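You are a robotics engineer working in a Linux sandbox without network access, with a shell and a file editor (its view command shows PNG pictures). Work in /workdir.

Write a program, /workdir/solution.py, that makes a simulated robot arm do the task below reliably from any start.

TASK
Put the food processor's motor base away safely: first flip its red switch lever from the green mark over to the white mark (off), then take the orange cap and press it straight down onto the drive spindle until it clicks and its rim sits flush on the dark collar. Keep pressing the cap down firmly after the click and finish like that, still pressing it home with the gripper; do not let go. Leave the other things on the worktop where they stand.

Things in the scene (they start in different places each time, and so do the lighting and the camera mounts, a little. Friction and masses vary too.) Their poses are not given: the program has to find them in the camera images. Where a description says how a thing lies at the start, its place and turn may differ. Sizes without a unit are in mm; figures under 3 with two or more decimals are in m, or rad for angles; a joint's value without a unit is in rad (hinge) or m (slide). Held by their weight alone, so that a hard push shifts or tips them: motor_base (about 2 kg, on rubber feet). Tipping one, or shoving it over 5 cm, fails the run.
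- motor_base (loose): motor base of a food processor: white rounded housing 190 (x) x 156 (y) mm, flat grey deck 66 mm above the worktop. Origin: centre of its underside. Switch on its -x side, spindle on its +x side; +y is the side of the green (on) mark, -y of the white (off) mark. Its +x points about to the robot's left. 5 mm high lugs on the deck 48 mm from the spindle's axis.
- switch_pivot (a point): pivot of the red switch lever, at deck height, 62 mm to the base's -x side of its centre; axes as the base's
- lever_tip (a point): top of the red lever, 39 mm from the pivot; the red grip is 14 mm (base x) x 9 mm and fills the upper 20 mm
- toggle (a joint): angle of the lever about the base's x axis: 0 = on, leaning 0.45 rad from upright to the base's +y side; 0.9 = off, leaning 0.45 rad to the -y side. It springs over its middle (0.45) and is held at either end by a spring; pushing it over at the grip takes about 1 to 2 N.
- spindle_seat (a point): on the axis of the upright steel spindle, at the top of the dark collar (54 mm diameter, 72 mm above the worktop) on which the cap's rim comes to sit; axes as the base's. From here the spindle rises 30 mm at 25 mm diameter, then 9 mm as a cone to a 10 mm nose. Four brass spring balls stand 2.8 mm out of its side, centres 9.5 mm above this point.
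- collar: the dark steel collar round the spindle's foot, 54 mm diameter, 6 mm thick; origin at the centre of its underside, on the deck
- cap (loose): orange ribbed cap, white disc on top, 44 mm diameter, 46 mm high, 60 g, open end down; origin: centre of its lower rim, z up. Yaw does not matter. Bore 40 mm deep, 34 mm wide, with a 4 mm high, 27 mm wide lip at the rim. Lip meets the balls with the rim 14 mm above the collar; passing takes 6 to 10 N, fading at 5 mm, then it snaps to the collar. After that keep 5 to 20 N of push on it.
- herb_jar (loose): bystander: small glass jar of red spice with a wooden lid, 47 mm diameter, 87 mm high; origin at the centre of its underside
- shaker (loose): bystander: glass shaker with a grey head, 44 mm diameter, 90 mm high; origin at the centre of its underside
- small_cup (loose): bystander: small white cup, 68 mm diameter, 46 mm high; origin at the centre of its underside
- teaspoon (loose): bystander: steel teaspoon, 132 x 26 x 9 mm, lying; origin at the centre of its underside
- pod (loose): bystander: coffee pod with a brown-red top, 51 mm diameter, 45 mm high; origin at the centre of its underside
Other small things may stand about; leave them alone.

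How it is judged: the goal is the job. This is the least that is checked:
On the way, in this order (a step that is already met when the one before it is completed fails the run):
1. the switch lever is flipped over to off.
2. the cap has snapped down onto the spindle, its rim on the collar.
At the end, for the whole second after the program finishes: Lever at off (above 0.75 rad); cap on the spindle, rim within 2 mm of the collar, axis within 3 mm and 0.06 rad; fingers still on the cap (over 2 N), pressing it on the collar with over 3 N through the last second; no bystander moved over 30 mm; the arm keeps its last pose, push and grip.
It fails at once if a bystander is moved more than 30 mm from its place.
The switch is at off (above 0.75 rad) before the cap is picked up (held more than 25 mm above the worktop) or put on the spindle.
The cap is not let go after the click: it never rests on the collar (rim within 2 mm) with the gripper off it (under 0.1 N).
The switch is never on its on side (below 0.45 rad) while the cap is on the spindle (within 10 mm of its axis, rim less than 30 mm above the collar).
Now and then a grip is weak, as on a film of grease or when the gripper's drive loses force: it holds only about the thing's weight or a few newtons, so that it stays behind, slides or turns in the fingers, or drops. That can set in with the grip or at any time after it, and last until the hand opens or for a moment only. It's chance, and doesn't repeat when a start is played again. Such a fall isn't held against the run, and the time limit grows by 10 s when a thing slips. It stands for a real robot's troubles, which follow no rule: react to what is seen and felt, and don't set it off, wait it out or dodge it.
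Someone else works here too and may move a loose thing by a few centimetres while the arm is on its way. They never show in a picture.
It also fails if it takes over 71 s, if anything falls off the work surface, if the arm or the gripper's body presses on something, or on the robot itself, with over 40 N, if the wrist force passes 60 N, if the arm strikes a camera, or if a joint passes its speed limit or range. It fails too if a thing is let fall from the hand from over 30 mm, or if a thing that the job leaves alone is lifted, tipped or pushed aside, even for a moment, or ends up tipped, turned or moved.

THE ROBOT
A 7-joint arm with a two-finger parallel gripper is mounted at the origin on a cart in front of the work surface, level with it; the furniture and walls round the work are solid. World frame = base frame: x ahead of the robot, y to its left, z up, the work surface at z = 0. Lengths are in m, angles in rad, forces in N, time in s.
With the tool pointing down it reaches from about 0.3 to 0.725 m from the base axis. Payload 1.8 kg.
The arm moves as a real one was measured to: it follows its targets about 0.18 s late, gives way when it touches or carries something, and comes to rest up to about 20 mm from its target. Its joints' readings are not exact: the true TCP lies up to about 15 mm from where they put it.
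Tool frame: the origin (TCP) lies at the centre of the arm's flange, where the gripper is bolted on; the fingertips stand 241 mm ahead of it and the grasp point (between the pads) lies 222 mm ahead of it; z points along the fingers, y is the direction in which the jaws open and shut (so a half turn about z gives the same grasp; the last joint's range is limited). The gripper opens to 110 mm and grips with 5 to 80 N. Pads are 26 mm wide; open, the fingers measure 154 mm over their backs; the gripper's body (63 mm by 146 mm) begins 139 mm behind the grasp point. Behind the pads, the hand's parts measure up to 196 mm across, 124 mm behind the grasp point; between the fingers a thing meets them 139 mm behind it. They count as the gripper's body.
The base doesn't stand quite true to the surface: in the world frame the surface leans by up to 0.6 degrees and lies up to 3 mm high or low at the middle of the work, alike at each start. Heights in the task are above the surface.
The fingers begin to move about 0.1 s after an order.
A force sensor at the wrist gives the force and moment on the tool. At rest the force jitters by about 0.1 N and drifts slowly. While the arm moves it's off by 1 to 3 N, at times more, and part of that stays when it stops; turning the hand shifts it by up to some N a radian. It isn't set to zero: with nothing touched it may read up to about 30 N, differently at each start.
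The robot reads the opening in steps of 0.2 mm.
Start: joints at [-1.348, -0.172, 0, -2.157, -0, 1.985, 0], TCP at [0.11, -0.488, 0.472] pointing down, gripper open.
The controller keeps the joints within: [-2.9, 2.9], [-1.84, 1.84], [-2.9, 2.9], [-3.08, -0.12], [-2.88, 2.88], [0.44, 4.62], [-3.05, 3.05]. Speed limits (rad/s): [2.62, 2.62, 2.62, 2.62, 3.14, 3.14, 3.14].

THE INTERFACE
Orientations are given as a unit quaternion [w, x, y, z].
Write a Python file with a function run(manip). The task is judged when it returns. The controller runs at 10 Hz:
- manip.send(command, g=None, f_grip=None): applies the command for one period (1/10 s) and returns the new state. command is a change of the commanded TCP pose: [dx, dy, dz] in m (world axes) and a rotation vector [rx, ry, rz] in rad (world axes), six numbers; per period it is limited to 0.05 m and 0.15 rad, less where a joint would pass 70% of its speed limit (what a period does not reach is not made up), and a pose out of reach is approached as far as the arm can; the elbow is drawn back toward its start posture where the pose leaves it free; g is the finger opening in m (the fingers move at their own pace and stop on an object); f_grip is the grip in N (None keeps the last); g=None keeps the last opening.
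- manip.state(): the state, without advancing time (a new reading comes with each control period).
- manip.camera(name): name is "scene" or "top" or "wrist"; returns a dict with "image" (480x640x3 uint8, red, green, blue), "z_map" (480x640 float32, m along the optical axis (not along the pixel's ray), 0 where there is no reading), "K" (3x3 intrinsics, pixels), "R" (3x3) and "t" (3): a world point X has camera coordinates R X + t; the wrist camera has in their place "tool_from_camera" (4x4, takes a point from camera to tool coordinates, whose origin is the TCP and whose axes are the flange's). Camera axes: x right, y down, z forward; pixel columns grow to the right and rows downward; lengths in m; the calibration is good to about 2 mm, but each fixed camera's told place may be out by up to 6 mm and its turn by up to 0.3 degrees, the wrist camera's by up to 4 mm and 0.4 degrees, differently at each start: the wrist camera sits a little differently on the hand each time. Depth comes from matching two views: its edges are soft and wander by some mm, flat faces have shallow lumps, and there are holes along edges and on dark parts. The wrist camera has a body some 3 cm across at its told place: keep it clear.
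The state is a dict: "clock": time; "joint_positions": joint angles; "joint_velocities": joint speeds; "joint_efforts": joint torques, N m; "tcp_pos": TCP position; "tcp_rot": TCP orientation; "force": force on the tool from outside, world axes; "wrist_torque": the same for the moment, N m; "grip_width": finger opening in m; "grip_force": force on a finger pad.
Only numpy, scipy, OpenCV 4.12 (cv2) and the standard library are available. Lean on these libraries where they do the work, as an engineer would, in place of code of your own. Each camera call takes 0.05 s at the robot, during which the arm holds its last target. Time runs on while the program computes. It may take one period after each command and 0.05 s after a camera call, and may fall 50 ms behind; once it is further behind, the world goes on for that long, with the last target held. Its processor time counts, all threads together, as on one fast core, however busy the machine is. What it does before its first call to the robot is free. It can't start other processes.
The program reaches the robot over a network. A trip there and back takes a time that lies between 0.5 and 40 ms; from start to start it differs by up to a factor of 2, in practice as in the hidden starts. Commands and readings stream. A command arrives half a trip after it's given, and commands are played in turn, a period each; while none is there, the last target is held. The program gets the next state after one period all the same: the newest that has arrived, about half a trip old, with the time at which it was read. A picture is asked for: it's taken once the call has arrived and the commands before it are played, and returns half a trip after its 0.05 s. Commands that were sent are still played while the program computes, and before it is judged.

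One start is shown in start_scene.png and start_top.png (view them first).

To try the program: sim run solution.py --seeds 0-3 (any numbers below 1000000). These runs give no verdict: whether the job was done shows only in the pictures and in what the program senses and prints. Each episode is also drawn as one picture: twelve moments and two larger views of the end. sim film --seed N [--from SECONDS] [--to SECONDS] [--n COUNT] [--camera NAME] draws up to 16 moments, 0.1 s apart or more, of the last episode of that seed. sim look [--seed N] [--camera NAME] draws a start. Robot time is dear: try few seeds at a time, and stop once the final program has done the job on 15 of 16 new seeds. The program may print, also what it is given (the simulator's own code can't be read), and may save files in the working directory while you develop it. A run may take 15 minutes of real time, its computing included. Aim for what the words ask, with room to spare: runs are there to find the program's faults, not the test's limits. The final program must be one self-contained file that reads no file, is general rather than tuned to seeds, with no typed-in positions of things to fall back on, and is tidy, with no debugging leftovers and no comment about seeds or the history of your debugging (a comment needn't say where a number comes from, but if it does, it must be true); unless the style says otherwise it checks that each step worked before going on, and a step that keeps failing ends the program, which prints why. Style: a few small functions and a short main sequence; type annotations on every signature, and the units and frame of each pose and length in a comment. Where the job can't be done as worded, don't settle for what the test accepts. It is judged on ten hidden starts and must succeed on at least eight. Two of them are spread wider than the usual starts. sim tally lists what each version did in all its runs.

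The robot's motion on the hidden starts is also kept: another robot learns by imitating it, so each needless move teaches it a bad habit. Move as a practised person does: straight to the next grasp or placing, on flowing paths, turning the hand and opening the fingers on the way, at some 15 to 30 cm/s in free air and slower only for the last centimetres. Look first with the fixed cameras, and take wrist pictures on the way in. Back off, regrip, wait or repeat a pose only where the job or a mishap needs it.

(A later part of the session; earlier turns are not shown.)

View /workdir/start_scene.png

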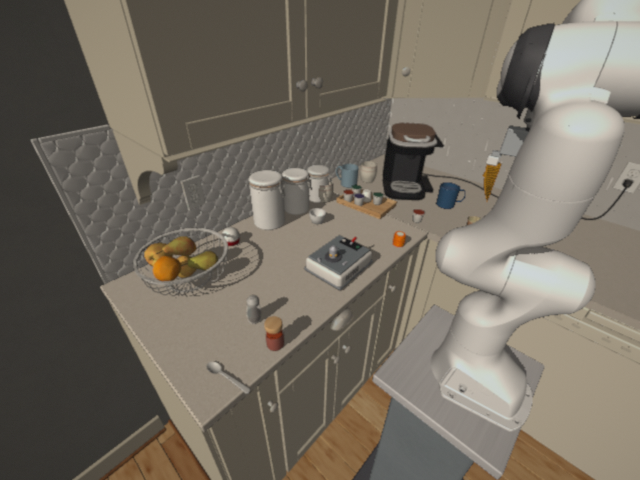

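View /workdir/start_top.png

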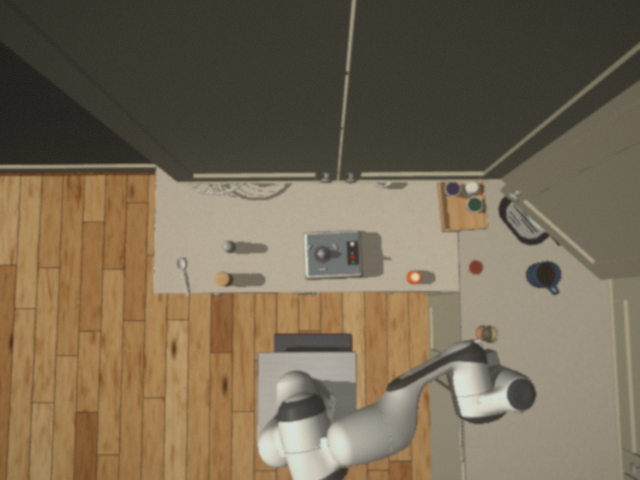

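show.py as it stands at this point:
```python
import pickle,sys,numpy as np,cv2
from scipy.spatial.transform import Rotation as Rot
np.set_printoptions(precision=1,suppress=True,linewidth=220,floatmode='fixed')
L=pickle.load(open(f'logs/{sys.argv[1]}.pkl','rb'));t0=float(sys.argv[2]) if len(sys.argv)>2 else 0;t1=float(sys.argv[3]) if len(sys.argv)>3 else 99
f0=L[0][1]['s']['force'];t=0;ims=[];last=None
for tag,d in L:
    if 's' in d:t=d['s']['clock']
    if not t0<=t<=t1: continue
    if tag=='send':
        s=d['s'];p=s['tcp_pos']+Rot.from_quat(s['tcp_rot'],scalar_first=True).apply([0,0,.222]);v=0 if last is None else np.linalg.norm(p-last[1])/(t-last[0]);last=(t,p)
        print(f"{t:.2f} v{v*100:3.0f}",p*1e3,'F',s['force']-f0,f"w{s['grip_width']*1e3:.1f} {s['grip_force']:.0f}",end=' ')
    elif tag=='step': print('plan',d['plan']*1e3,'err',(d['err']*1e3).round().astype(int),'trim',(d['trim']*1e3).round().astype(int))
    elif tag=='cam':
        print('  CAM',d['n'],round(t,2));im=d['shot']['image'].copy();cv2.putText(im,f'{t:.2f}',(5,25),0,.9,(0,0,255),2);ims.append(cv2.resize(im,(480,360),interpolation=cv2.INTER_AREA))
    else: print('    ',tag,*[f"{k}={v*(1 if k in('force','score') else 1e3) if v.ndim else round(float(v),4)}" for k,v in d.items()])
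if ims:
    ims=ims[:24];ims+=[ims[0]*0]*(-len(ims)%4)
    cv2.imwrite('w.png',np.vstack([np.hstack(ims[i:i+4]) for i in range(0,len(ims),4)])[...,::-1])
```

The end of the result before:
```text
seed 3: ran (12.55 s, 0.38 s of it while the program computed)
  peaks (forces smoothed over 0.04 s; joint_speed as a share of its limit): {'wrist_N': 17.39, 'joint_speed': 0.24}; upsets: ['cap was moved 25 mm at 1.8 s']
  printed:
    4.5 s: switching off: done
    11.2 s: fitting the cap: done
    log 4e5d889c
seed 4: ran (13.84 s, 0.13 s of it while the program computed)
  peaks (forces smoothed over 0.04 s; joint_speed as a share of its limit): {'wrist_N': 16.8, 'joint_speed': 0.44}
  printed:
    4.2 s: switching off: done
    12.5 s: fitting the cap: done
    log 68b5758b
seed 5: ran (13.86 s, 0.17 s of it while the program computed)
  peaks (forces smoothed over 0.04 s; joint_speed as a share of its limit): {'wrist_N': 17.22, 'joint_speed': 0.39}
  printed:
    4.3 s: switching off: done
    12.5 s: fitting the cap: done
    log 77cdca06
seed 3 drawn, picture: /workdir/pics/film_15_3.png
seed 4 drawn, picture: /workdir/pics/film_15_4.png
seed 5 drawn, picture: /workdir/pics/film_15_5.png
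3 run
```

```bash
cd /workdir; python3 show.py 68b5758b
```

View /workdir/pics/film_15_4.png

```text
  CAM wrist 0.06
     mount front=0.0113 middle=0.0007
  CAM top 0.13
     cap score=100.0 radius=0.0116 at=[485.1 239.9  43.1] inhand=[-625.7 -526.2  207.8]
0.31 v  0 [ 110.5 -487.6  247.7] F [ 0.0 -0.1 -0.1] w110.4 0 plan [ 122.2 -477.2  247.8] err [ 2  2  0  0  0 -9] trim [0 0 0 0 0 0]
0.41 v  2 [ 112.4 -486.4  247.3] F [-2.3 -0.7  0.9] w90.6 0 plan [ 136.6 -464.5  247.8] err [  5   5   1  -1   0 -15] trim [0 0 0 0 0 0]
0.51 v 13 [ 123.1 -479.8  245.6] F [-1.3 -0.7 -0.2] w74.2 0 plan [ 156.8 -446.6  247.9] err [-1  2  2 -4  0 14] trim [ 0  0  0  0  0 -1]
0.61 v 22 [ 141.8 -468.2  244.3] F [-0.6 -1.6  0.1] w72.2 0 plan [ 177.1 -428.7  248.0] err [-7  2  4 -5  2 20] trim [ 0  0  0  0  0 -1]
0.71 v 28 [ 164.4 -451.8  244.4] F [-0.2 -0.1 -0.7] w72.0 0 plan [ 197.3 -410.8  248.0] err [-10   3   4  -6   0  10] trim [ 0  1  0 -1  0  1]
0.81 v 28 [ 185.7 -434.1  245.7] F [ 0.7 -0.3  1.2] w72.0 0 plan [ 217.5 -392.9  248.1] err [-11   4   2  -3  -1  -3] trim [-1  1  0 -1  0  1]
0.91 v 27 [ 205.2 -415.7  247.3] F [ 0.7  1.0 -0.2] w72.0 0 plan [ 237.7 -375.1  248.1] err [-10   3   1   1  -1  -9] trim [-1  1  1 -1  0  1]
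1.01 v 26 [ 223.8 -396.8  248.3] F [-0.2  0.2 -0.5] w72.0 0 plan [ 258.0 -357.2  248.2] err [ -8   2   0   4  -1 -12] trim [-2  1  1 -1  0  0]
1.11 v 27 [ 242.3 -377.7  248.7] F [0.4 0.6 0.8] w72.0 0 plan [ 277.7 -339.7  242.4] err [ -7   1  -1   7  -1 -17] trim [-2  1  1 -1  0  0]
1.21 v 27 [ 260.7 -358.0  247.2] F [-0.3  0.1  0.6] w72.0 0 plan [ 296.9 -322.7  233.9] err [ -5  -1   1   7  -2 -15] trim [-2  1  1  0  0 -1]
1.31 v 27 [ 279.2 -339.3  242.0] F [0.0 1.0 0.2] w72.0 0 plan [ 315.8 -306.0  224.4] err [ -3  -2   1   8  -3 -10] trim [-3  1  1  0  0 -2]
1.41 v 27 [ 297.6 -321.7  234.2] F [ 1.0 -0.1 -0.5] w72.0 0 plan [ 334.7 -289.3  214.6] err [-3 -3  1 10 -3 -6] trim [-3  1  1  0  0 -2]
1.51 v 26 [ 315.1 -304.5  225.8] F [ 0.1  0.2 -1.1] w72.0 0 plan [ 353.5 -272.6  204.7] err [-1 -3  0 14 -3 -3] trim [-3  1  1  1 -1 -3]
1.61 v 26 [ 332.7 -288.2  216.7] F [-0.5 -0.3  0.5] w72.0 0 plan [ 372.3 -256.0  194.8] err [ 0 -3 -1 16 -2 -1] trim [-3  1  1  2 -1 -3]
1.71 v 26 [ 351.3 -272.7  206.3] F [-0.4  0.0 -0.1] w72.0 0 plan [ 391.1 -239.4  184.8] err [ 0 -2 -1 17 -2 -1] trim [-3  1  1  2 -1 -3]
  CAM wrist 1.77
     base match=0.296 seat=[ 481.8 -115.8   71.1] yaw=1.2443
1.88 v 27 [ 381.2 -246.0  187.5] F [ 1.9  1.4 -1.1] w72.0 0 plan [ 415.3 -217.9  169.8] err [ 2 -1  2 11  0 -1] trim [-3  1  1  3 -1 -3]
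1.98 v 21 [ 394.2 -232.7  177.5] F [-0.0 -0.3  0.7] w72.0 0 plan [ 427.7 -207.0  160.5] err [5 1 2 6 1 2] trim [-3  0  1  4 -1 -3]
2.08 v 21 [ 406.9 -219.8  167.1] F [0.8 0.7 0.6] w72.0 0 plan [ 436.5 -199.1  148.1] err [7 1 4 8 0 3] trim [-3  1  1  4 -1 -3]
2.17 v 19 [ 417.5 -208.7  156.5] F [0.2 0.7 0.9] w72.0 0 plan [ 440.2 -195.8  139.8] err [ 9  1  5 14 -4  2] trim [-2  1  1  4 -1 -3]
  CAM wrist 2.24
     base match=0.4182 seat=[ 486.7 -114.5   73.7] yaw=1.2229
2.34 v 14 [ 429.5 -195.7  140.1] F [ 0.4  1.4 -1.0] w72.0 0 plan [ 451.0 -199.9  140.0] err [ 9 -2  3 11 -6 -1] trim [-2  1  1  5 -1 -3]
2.44 v  6 [ 435.1 -196.1  137.0] F [-0.9  0.5 -1.2] w72.0 0 plan [ 453.4 -203.1  141.3] err [  9  -1   3   6 -10  -2] trim [-1  1  1  6 -1 -3]
2.54 v 10 [ 444.4 -199.7  139.8] F [0.2 0.3 0.4] w72.0 0 plan [ 454.3 -204.2  140.7] err [  6   0   0  -2 -11  -2] trim [-1  0  2  6 -2 -3]
2.64 v  7 [ 450.7 -202.2  141.7] F [0.3 0.2 1.2] w72.0 0 plan [ 454.7 -204.9  132.0] err [ 2 -1  0 -3 -6 -1] trim [-1  0  2  6 -2 -3]
  CAM wrist 2.72
     base match=0.5638 seat=[ 481.7 -113.8   73.4] yaw=1.274
2.82 v  5 [ 454.5 -205.8  134.4] F [0.1 0.2 0.4] w72.0 0 plan [ 454.6 -206.0  118.0] err [ 0  1  1  2 -1  1] trim [ 0  0  2  6 -3 -3]
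2.92 v  8 [ 455.2 -206.6  126.7] F [0.5 1.0 0.6] w72.0 0 plan [ 454.7 -206.2  109.5] err [ 0  1  0  2 -1  5] trim [ 0  0  2  6 -3 -3]
3.02 v  9 [ 455.0 -207.1  117.7] F [-0.2  0.3 -0.4] w72.0 0 plan [ 454.7 -206.3  106.6] err [ 0  1  1  0  0 14] trim [ 0  1  2  6 -3 -3]
3.12 v  8 [ 453.9 -207.0  109.9] F [-0.3  0.5 -0.5] w72.0 0 plan [ 461.4 -208.3  107.7] err [ 1  1  0 -2 -2 16] trim [ 0  1  2  6 -3 -2]
3.22 v  4 [ 453.6 -206.4  106.1] F [-0.6  0.7 -0.8] w72.0 0 plan [ 468.9 -210.6  109.4] err [ 1  0  1 -4 -8 11] trim [ 0  1  2  6 -3 -1]
3.32 v  5 [ 458.4 -207.3  106.8] F [0.2 0.2 0.2] w72.0 0 plan [ 476.4 -212.9  111.0] err [ 2 -1  1 -4 -8  4] trim [ 0  1  2  6 -3 -1]
3.42 v  7 [ 465.2 -209.1  109.2] F [ 0.3  0.2 -0.2] w72.0 0 plan [ 483.9 -215.1  112.7] err [ 3 -1  0 -3 -6  0] trim [ 0  1  2  5 -4  0]
3.52 v  7 [ 471.3 -211.0  111.3] F [-2.4  1.1  0.8] w72.0 1 plan [ 488.0 -216.4  113.6] err [ 4 -2  0 -3 -8 -2] trim [ 0  1  2  5 -4  0]
3.62 v  3 [ 474.4 -212.2  112.0] F [-2.4  1.6  1.5] w72.0 1 plan [ 489.3 -216.8  113.9] err [  9  -3   1  -6 -16  -2] trim [ 0  0  2  5 -4  0]
3.72 v  4 [ 477.6 -213.5  112.7] F [-2.1  1.3  2.5] w72.0 1 plan [ 489.8 -216.9  114.0] err [ 10  -3   1  -7 -18  -2] trim [ 1  0  2  5 -5 -1]
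3.82 v  5 [ 482.0 -214.9  113.9] F [-1.1  0.7  1.1] w72.0 0 plan [ 489.9 -216.9  114.0] err [  7  -2   0  -6 -15  -2] trim [ 1  0  2  4 -6 -1]
3.92 v  5 [ 486.4 -216.1  114.6] F [-0.2  0.4 -0.3] w72.0 0 plan [ 490.0 -217.0  122.0] err [  3  -1  -1  -6 -11  -2] trim [ 1  0  2  4 -7 -1]
4.02 v  4 [ 489.6 -217.3  116.4] F [ 0.3  0.0 -1.0] w72.0 0 plan [ 490.0 -217.0  134.0] err [ 0  0 -2 -4 -7 -2] trim [ 2  0  2  4 -7 -1]
4.12 v  6 [ 491.2 -217.8  122.0] F [ 0.2  0.3 -1.3] w72.0 0 plan [ 490.0 -217.0  146.0] err [-1  1 -1 -5 -6 -2] trim [ 2  0  2  4 -8 -1]
  CAM wrist 4.18
     base match=0.4942 seat=[ 485.5 -114.6   74.0] yaw=1.2442
     red share=0.0
     red share=1.0
4.28 v  9 [ 491.8 -218.6  137.1] F [ 0.5 -0.3 -0.7] w72.0 0 plan [ 489.6 -201.3  162.6] err [-2  2  4 -4 -6 -3] trim [ 2  0  2  3 -8 -1]
4.38 v 10 [ 491.3 -214.5  145.9] F [-0.6 -1.6 -0.9] w72.0 0 plan [ 489.2 -183.0  170.7] err [-1  3  6 -5 -5 -2] trim [ 1  0  2  3 -8 -1]
4.48 v 17 [ 491.8 -200.8  156.5] F [-0.3 -0.8 -0.8] w72.0 0 plan [ 488.9 -159.1  173.2] err [ -2  -1   5  -8  -7 -14] trim [ 1  0  2  3 -8 -1]
4.58 v 23 [ 494.3 -180.4  166.7] F [ 0.1  0.1 -0.3] w72.0 0 plan [ 488.5 -132.1  172.6] err [ -5  -4   3  -8  -3 -19] trim [ 1  0  2  3 -9 -2]
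4.68 v 26 [ 497.1 -155.8  173.0] F [ 1.1 -1.0  0.4] w72.0 0 plan [ 488.1 -105.1  172.0] err [ -8  -6   0  -5   6 -12] trim [ 1  0  2  2 -9 -3]
4.78 v 27 [ 496.5 -128.8  175.0] F [ 0.2 -0.8  2.0] w72.0 0 plan [487.7 -78.1 171.4] err [-8 -6 -2 -3  7 -9] trim [ 1  0  2  2 -9 -4]
4.88 v 27 [ 494.4 -102.0  174.6] F [0.5 0.4 0.8] w72.0 0 plan [487.3 -51.1 170.8] err [-6 -6 -3 -2  7 -8] trim [ 0 -1  2  2 -8 -4]
4.98 v 27 [492.0 -75.5 172.8] F [-0.4  0.1  0.1] w72.0 0 plan [486.9 -24.1 170.2] err [-4 -5 -1 -1  6 -7] trim [ 0 -1  2  2 -8 -4]
5.08 v 27 [489.9 -49.1 170.9] F [ 0.4  1.7 -0.0] w72.0 0 plan [486.5   2.9 169.6] err [-3 -5  0  0  6 -6] trim [ 0 -1  2  2 -8 -5]
5.18 v 27 [488.5 -22.4 169.7] F [ 0.3 -0.0 -0.5] w72.0 0 plan [486.1  29.8 169.0] err [-2 -4  1  1  7 -5] trim [ 0 -1  2  2 -7 -5]
5.28 v 27 [487.6   4.4 169.3] F [0.2 0.3 0.0] w72.0 0 plan [485.7  56.8 168.4] err [-1 -4  0  2  8 -5] trim [-1 -2  2  2 -7 -5]
5.38 v 27 [486.5  31.2 169.1] F [-0.4 -0.2 -0.3] w72.0 0 plan [485.3  83.8 167.8] err [ 0 -4  0  3  9 -4] trim [-1 -2  2  2 -7 -6]
5.48 v 27 [484.1  57.6 168.8] F [ 0.9 -0.8 -0.6] w72.0 0 plan [484.8 110.8 167.2] err [ 2 -4  0  3 10 -3] trim [-1 -2  2  2 -6 -6]
5.58 v 26 [481.3  83.9 168.8] F [0.1 0.6 0.5] w72.0 0 plan [484.4 137.8 166.6] err [ 4 -3 -1  2 11 -2] trim [-1 -2  2  2 -6 -6]
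5.68 v 27 [481.5 111.2 169.3] F [ 0.7 -0.2  0.7] w72.0 0 plan [484.0 164.8 166.0] err [ 3 -3 -2 -3 14 -1] trim [ 0 -2  2  2 -5 -6]
5.78 v 27 [482.8 137.7 169.2] F [ 0.4 -0.7  1.3] w72.0 0 plan [483.7 189.7 164.4] err [ 2 -3 -3 -4 16  2] trim [ 0 -2  2  2 -4 -6]
  CAM wrist 5.86
     nocap score=5.0
5.96 v 24 [483.8 179.9 166.1] F [ 0.2  1.4 -0.1] w72.0 0 plan [483.4 218.3 153.9] err [ 0  1 -1 -3 17 15] trim [ 0 -3  2  2 -4 -6]
6.06 v 16 [483.5 195.1 162.1] F [ 0.8 -0.3  0.3] w72.0 0 plan [483.4 232.0 145.4] err [ 0  5 -2  1 15 17] trim [ 0 -3  2  2 -3 -5]
6.16 v 17 [484.0 210.4 155.2] F [ 0.6 -0.3 -0.5] w72.0 0 plan [483.5 242.1 129.8] err [-1  6 -1  4 16 16] trim [ 0 -2  2  2 -2 -4]
6.26 v 18 [484.0 225.6 144.9] F [0.7 0.3 1.2] w72.0 0 plan [483.8 245.1 110.6] err [-1  5  1  4 18 17] trim [ 0 -2  2  2 -1 -4]
  CAM wrist 6.33
     cap score=129.0 radius=0.0121 at=[503.3 236.6  52.6] inhand=[ 12.3 -15.3  90.2]
6.42 v 19 [482.6 243.0 118.7] F [-0.0  1.2 -1.6] w72.0 0 plan [495.5 241.0  90.7] err [ 1  1  0  2 15  3] trim [ 0 -2  2  2  0 -3]
6.53 v 14 [485.0 244.3 104.9] F [-0.3  0.9 -0.7] w72.0 0 plan [501.4 238.1  84.0] err [ 3 -1 -1  2 11  1] trim [ 0 -2  2  2  0 -3]
6.62 v 13 [492.9 241.4  94.6] F [ 0.8  0.4 -0.5] w72.0 0 plan [502.5 236.9  83.6] err [  2   0  -3  -2   7 -16] trim [ 0 -2  2  2  1 -2]
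6.72 v 11 [499.6 237.8  86.7] F [ 0.9  0.3 -0.5] w72.0 0 plan [502.4 236.8  83.7] err [  1   1  -2  -7   3 -20] trim [ 0 -2  2  2  1 -3]
  CAM wrist 6.79
     cap score=138.0 radius=0.012 at=[501.6 238.4  53.0] inhand=[ 0.5 -1.5 32.8]
6.89 v  4 [503.2 235.0  80.8] F [ 1.1 -0.2 -0.4] w72.0 0 plan [500.7 238.2  84.8] err [-1  2  3 -8 -1  9] trim [ 0 -2  2  2  1 -4]
6.99 v  1 [503.6 236.2  81.0] F [ 1.6 -0.2 -0.0] w72.0 0 plan [500.7 238.3  84.3] err [-2  1  3 -7  0 19] trim [ 0 -2  2  2  1 -4]
7.09 v  3 [503.4 238.6  81.8] F [ 0.5 -0.2 -0.2] w72.0 0 plan [500.9 238.3  75.8] err [-3  0  3 -9 -1  9] trim [ 0 -2  2  1  1 -3]
7.19 v  1 [504.0 239.6  81.0] F [ 0.9 -0.3  0.9] w72.0 0 plan [501.3 238.3  63.8] err [-3 -1  3 -9  2  7] trim [ 0 -2  2  1  1 -2]
7.29 v  5 [504.1 239.5  75.6] F [ 1.3 -0.1  1.1] w72.0 0 plan [501.6 238.4  51.8] err [-3 -1  1 -8  7 12] trim [ 0 -2  2  0  1 -2]
7.39 v 10 [503.4 238.7  66.0] F [ 0.7 -0.4  0.4] w72.0 0 plan [501.8 238.4  45.2] err [-2  0 -1 -6  8  9] trim [ 0 -2  2  0  2 -1]
7.49 v 11 [502.3 238.1  55.3] F [ 0.4 -0.2  0.0] w72.0 0 plan [501.9 238.4  43.1] err [-1  0 -2 -5  6  4] trim [-1 -2  2  0  2 -1]
7.59 v  9 [501.4 238.3  46.8] F [ 0.4 -0.3 -0.0] w72.0 0 plan [501.9 238.4  42.3] err [ 0  0 -1 -6  1  1] trim [-1 -2  2 -1  2 -1]
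7.69 v  5 [500.9 238.8  41.4] F [ 1.0  0.1 -0.1] w72.0 0 plan [501.9 238.4  42.3] err [ 1  0  2 -7 -2 -2] trim [-1 -2  2 -1  3 -1]
7.79 v  3 [500.5 238.8  38.9] F [ 1.2  0.0 -0.4] w52.2 0 plan [501.9 238.4  42.3] err [ 1  0  4 -6 -3 -3] trim [ 0 -2  2 -1  2 -1]
7.89 v  0 [500.6 238.7  38.7] F [0.8 0.0 1.5] w41.6 45 plan [501.9 238.4  42.3] err [ 1  0  4 -5 -3 -4] trim [ 0 -2  2 -2  2 -1]
7.99 v  0 [500.8 238.8  38.7] F [0.5 0.1 0.6] w41.6 45 plan [501.9 238.4  50.3] err [ 1  0  4 -5 -3 -4] trim [ 0 -2  2 -2  2 -1]
8.09 v  1 [501.2 238.9  40.1] F [ 0.6 -0.3 -2.0] w41.6 45 plan [501.9 238.4  62.3] err [ 1  0  2 -5 -3 -4] trim [ 0 -2  3 -2  2 -1]
8.19 v  7 [501.0 237.9  46.8] F [ 0.5 -0.9 -1.6] w41.6 45 plan [501.9 238.4  74.3] err [  1   0   3   0 -10  -3] trim [ 0 -2  3 -2  2 -2]
  CAM wrist 8.27
     cap score=144.0 radius=0.012 at=[501.6 238.2  63.8] inhand=[  0.6  -0.2 -14.2]
8.37 v 12 [504.5 238.4  67.1] F [ 0.7  0.4 -0.3] w41.6 45 plan [501.4 239.0 106.8] err [-3  0  3  3 -7 -3] trim [ 0 -2  3 -2  1 -2]
8.47 v 13 [504.3 238.6  80.1] F [-0.3  0.4 -2.4] w41.6 45 plan [500.9 239.5 130.3] err [ -3   0   6   3 -10  -7] trim [ 0 -2  3 -2  1 -2]
8.57 v 21 [504.0 238.8 100.8] F [-0.1 -0.1 -1.9] w41.6 45 plan [500.6 239.9 149.3] err [ -3   0   4   6 -14  12] trim [ 0 -2  3 -2  0 -2]
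8.67 v 24 [504.3 239.6 125.2] F [ 1.8  0.6 -0.3] w41.6 45 plan [499.9 232.6 166.5] err [ -3   0   3   8 -11  18] trim [-1 -2  4 -2  0 -2]
8.77 v 23 [503.3 238.3 148.1] F [ 1.5  1.8 -0.1] w41.6 45 plan [499.0 218.2 179.7] err [-3  2 -1  8 -5  9] trim [-1 -2  4 -1 -1 -1]
8.87 v 21 [501.2 230.1 166.8] F [0.1 1.3 0.2] w41.6 45 plan [497.9 198.3 187.3] err [-1  3 -2 10 -2  3] trim [-1 -2  4 -1 -1  0]
8.97 v 21 [500.8 215.4 181.1] F [1.9 1.4 0.6] w41.6 45 plan [496.6 172.7 189.2] err [-2  4 -3 11  0  1] trim [-1 -2  4  0 -1  0]
9.07 v 21 [502.6 195.8 188.9] F [0.9 1.5 1.2] w41.6 45 plan [495.3 145.7 189.8] err [-5  4 -2  7  7 -1] trim [-1 -1  3  0 -1  0]
9.17 v 25 [502.5 171.2 190.7] F [0.1 0.1 1.2] w41.6 45 plan [494.0 118.7 190.3] err [-6  4 -2  6  6 -1] trim [-1 -1  3  0 -1  0]
9.27 v 27 [501.0 144.0 190.2] F [ 1.8 -0.6 -0.5] w41.6 45 plan [492.7  91.8 190.9] err [-6  4  0  6  1  0] trim [-2 -1  3  1 -1  0]
9.37 v 28 [498.8 116.3 189.6] F [ 1.2  0.1 -0.3] w41.6 45 plan [491.4  64.8 191.5] err [-5  5  1  6 -3  1] trim [-2 -1  3  1  0  0]
9.47 v 27 [496.3  89.0 189.8] F [ 1.0  0.4 -0.5] w41.6 45 plan [490.1  37.8 192.0] err [-3  5  1  4 -5  2] trim [-2  0  3  1 -1  0]
9.57 v 27 [493.9  62.4 190.7] F [-0.0 -0.3  0.3] w41.6 45 plan [488.8  10.9 192.6] err [-2  5  1  1 -5  3] trim [-2  0  3  1 -1  0]
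9.67 v 26 [491.8  36.3 192.1] F [ 0.6 -0.1  0.3] w41.6 45 plan [487.5 -16.1 193.1] err [-2  4  0 -3 -3  4] trim [-2  0  3  2 -1  0]
9.77 v 28 [490.0   8.6 193.3] F [-0.0  0.0  0.4] w41.6 45 plan [486.2 -43.0 193.7] err [-1  5 -1  1 -1  3] trim [-2  0  3  1 -1  0]
9.87 v 28 [488.0 -19.7 194.2] F [-0.5 -0.8  0.0] w41.6 45 plan [485.1 -66.4 194.2] err [ 0  6 -1  6  1  0] trim [-2  1  3  1 -1  1]
  CAM wrist 9.93
     cap score=135.0 radius=0.012 at=[487.7 -24.3 208.5] inhand=[  0.6  -0.1 -14.2]
     base match=0.7217 seat=[ 492.1 -112.6   77.9] yaw=1.2404
10.09 v 22 [483.2 -68.7 194.5] F [-0.7 -2.1 -1.0] w41.6 45 plan [487.5 -92.7 189.7] err [  2   1  -1   9   1 -32] trim [-3  1  3  2 -1  0]
10.19 v  8 [482.4 -77.1 194.0] F [-0.5  1.5  0.4] w41.6 45 plan [ 489.0 -107.0  179.8] err [  4  -3  -2  11   0 -26] trim [-2  1  3  2 -1 -1]
10.29 v 12 [484.7 -88.3 190.0] F [-0.2  0.7  0.5] w41.6 45 plan [ 489.8 -113.4  168.6] err [  3  -3   0  11   5 -16] trim [-2  1  3  3 -1 -2]
  CAM wrist 10.36
     cap score=134.0 radius=0.012 at=[485.0 -90.7 202.9] inhand=[  0.6  -0.1 -14.2]
     base match=0.6964 seat=[ 489.8 -113.7   76.7] yaw=1.2403
10.46 v 16 [ 487.3 -108.8  174.2] F [-0.0 -1.5 -1.0] w41.6 45 plan [ 487.8 -111.9  161.1] err [ 2 -2 -1  6  4 -8] trim [-2  1  3  3 -1 -3]
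10.56 v 10 [ 487.1 -114.4  165.4] F [ 0.6 -1.4 -1.4] w41.6 45 plan [ 487.8 -111.9  155.1] err [ 2  2  1  5 -2 -1] trim [-2  1  3  4 -1 -4]
10.66 v  6 [ 487.4 -115.0  159.1] F [ 0.1  0.1 -0.5] w41.6 45 plan [ 487.9 -112.0  149.1] err [ 1  3  2  5 -4 -1] trim [-2  1  3  4 -1 -4]
10.76 v  6 [ 488.0 -114.9  153.5] F [ 0.2 -0.5 -0.7] w41.6 45 plan [ 488.0 -112.1  144.0] err [ 0  3  2  4 -2 -1] trim [-2  1  3  4 -1 -4]
     press force=[ 0.1 -0.1 -0.2] rim=[-0.8 -2.3 45.0] tilt=[-4.4  2.4  1.1] push=0.0
10.86 v  5 [ 488.0 -113.7  148.1] F [ 0.1  0.0 -0.6] w41.6 45 plan [ 488.1 -112.1  139.0] err [ 0  2  2  3 -2 -1] trim [-2  1  3  4 -1 -4]
     press force=[ 0.0  0.4 -0.2] rim=[-0.9 -1.1 39.7] tilt=[-3.5  2.5  1.4] push=0.0
10.96 v  5 [ 487.8 -112.6  143.3] F [ 0.5  0.1 -0.2] w41.6 45 plan [ 488.2 -112.2  134.0] err [ 0  1  1  3 -2 -2] trim [-2  1  3  4 -1 -4]
     press force=[0.3 0.5 0.2] rim=[-1.1 -0.0 34.9] tilt=[-2.8  2.1  2.0] push=0.0
11.06 v  5 [ 487.7 -112.2  138.6] F [-1.4  1.0  6.6] w41.6 45 plan [ 488.3 -112.3  129.0] err [ 0  0  1  2 -1 -1] trim [-2  1  3  4 -1 -4]
     press force=[-1.5  1.4  7.1] rim=[-1.1  0.4 30.2] tilt=[-2.2  1.1  1.1] push=0.0
11.16 v  4 [ 487.7 -111.5  134.5] F [0.1 0.1 0.0] w41.6 45 plan [ 488.4 -112.3  124.0] err [ 0 -1  0  1  0 -1] trim [-2  1  3  4 -1 -4]
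     press force=[-0.0  0.4  0.5] rim=[-1.1  1.1 26.0] tilt=[-1.3  0.3  0.5] push=0.0
11.26 v  5 [ 487.5 -111.6  129.3] F [ 0.0  0.7 -0.1] w41.6 45 plan [ 488.5 -112.4  119.0] err [ 1 -1  0  2  0  0] trim [-2  1  3  4 -1 -4]
     press force=[-0.1  1.0  0.3] rim=[-1.3  1.0 20.9] tilt=[-1.5  0.3 -0.2] push=0.0
11.36 v  5 [ 487.5 -111.4  124.0] F [-0.2  0.5 -0.4] w41.6 45 plan [ 488.6 -112.4  114.0] err [ 1 -1  1  1  0  1] trim [-2  1  3  4 -1 -4]
     press force=[-0.3  0.9  0.0] rim=[-1.3  1.2 15.5] tilt=[-1.4  0.2 -0.6] push=0.0
11.46 v  4 [ 488.3 -110.7  120.4] F [-1.4  1.3  6.6] w41.6 45 plan [ 488.7 -112.5  110.3] err [ 0 -2 -1  0  1 -1] trim [-2  1  3  4 -1 -4]
     press force=[-1.5  1.7  7.1] rim=[-0.6  1.9 12.0] tilt=[-0.1 -0.8  0.5] push=1.5
11.56 v  1 [ 488.2 -110.6  119.9] F [-1.9  1.2  7.5] w41.6 45 plan [ 488.7 -112.4  109.0] err [ 0 -2 -5  0  1 -1] trim [-2  1  3  4 -1 -4]
     press force=[-2.0  1.5  8.0] rim=[-0.6  2.0 11.5] tilt=[ 0.4 -0.6  1.4] push=2.9547
11.66 v  1 [ 487.8 -110.4  119.1] F [-1.1  1.4  8.2] w41.6 45 plan [ 488.5 -112.3  108.6] err [ 1 -2 -8 -1  1 -1] trim [-2  1  3  4 -1 -4]
     press force=[-1.2  1.7  8.7] rim=[-1.0  2.2 10.7] tilt=[ 0.7 -0.9  1.3] push=4.1478
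11.76 v  1 [ 487.6 -110.3  117.8] F [-0.8  1.3  7.3] w41.6 45 plan [ 488.4 -112.2  108.5] err [ 1 -2 -9  0  2 -1] trim [-2  1  3  4 -1 -4]
     press force=[-0.9  1.6  7.7] rim=[-1.2  2.3  9.3] tilt=[ 0.4 -1.8  1.4] push=5.1331
11.86 v  4 [ 487.4 -110.3  114.1] F [1.1 0.2 0.6] w41.6 45 plan [ 488.4 -112.1  108.4] err [ 1 -2 -5  0  2 -2] trim [-2  1  3  4 -1 -4]
     press force=[1.0 0.6 1.0] rim=[-1.5  2.3  5.7] tilt=[-0.1 -2.2  1.7] push=6.3961
11.96 v  6 [ 487.1 -110.4  108.6] F [-1.0  0.3  7.7] w41.6 45 plan [ 488.4 -112.1  108.4] err [ 1 -2  0  1  1 -2] trim [-2  1  3  4 -1 -4]
     press force=[-1.1  0.6  8.1] rim=[-1.8  2.2  0.1] tilt=[-0.6 -0.7  1.6] push=7.8961
12.06 v  0 [ 487.3 -110.6  108.7] F [0.2 0.8 7.8] w41.6 45 plan [ 488.4 -112.1  108.4] err [ 1 -2  0  1  2 -1] trim [-2  1  3  4 -1 -4]
     press force=[0.1 1.1 8.2] rim=[-1.5  2.0  0.3] tilt=[-0.9 -1.6  1.5] push=9.0498
12.16 v  0 [ 487.3 -110.6  108.7] F [0.3 1.0 8.6] w41.6 45 plan [ 488.4 -112.1  108.4] err [ 1 -2  0  1  2 -2] trim [-2  1  3  4 -1 -4]
     press force=[0.2 1.4 9.0] rim=[-1.5  2.0  0.3] tilt=[-1.0 -1.6  1.5] push=10.1841
12.26 v  0 [ 487.3 -110.6  108.6] F [0.2 1.3 9.7] w41.6 45 plan [ 488.4 -112.1  108.4] err [ 1 -2  0  1  1 -2] trim [-2  1  3  4 -1 -4]
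     press force=[ 0.1  1.7 10.1] rim=[-1.5  2.0  0.2] tilt=[-1.0 -1.5  1.6] push=11.0677
12.36 v  0 [ 487.3 -110.6  108.6] F [-0.0  1.1 10.4] w41.6 45 plan [ 488.4 -112.1  108.4] err [ 1 -2  0  1  1 -2] trim [-2  1  3  4 -1 -4]
     press force=[-0.1  1.4 10.9] rim=[-1.5  2.0  0.2] tilt=[-1.1 -1.4  1.6] push=11.6205
12.46 v  0 [ 487.3 -110.6  108.6] F [-0.1  1.1 11.0] w41.6 45 plan [ 488.4 -112.1  108.4] err [ 1 -2  0  1  1 -2] trim [-2  1  3  4 -1 -4]
     press force=[-0.2  1.5 11.4] rim=[-1.5  2.0  0.2] tilt=[-1.2 -1.4  1.6] push=11.9516
  CAM wrist 12.53
     base match=0.6966 seat=[ 488.7 -111.2   76.3] yaw=1.2403
     cap score=138.0 radius=0.012 at=[ 487.2 -110.9  123.1] inhand=[  0.6  -0.1 -14.5]
     seated off=[-0.4  0.3  0.9] force=[-0.3  1.5 11.7]
```

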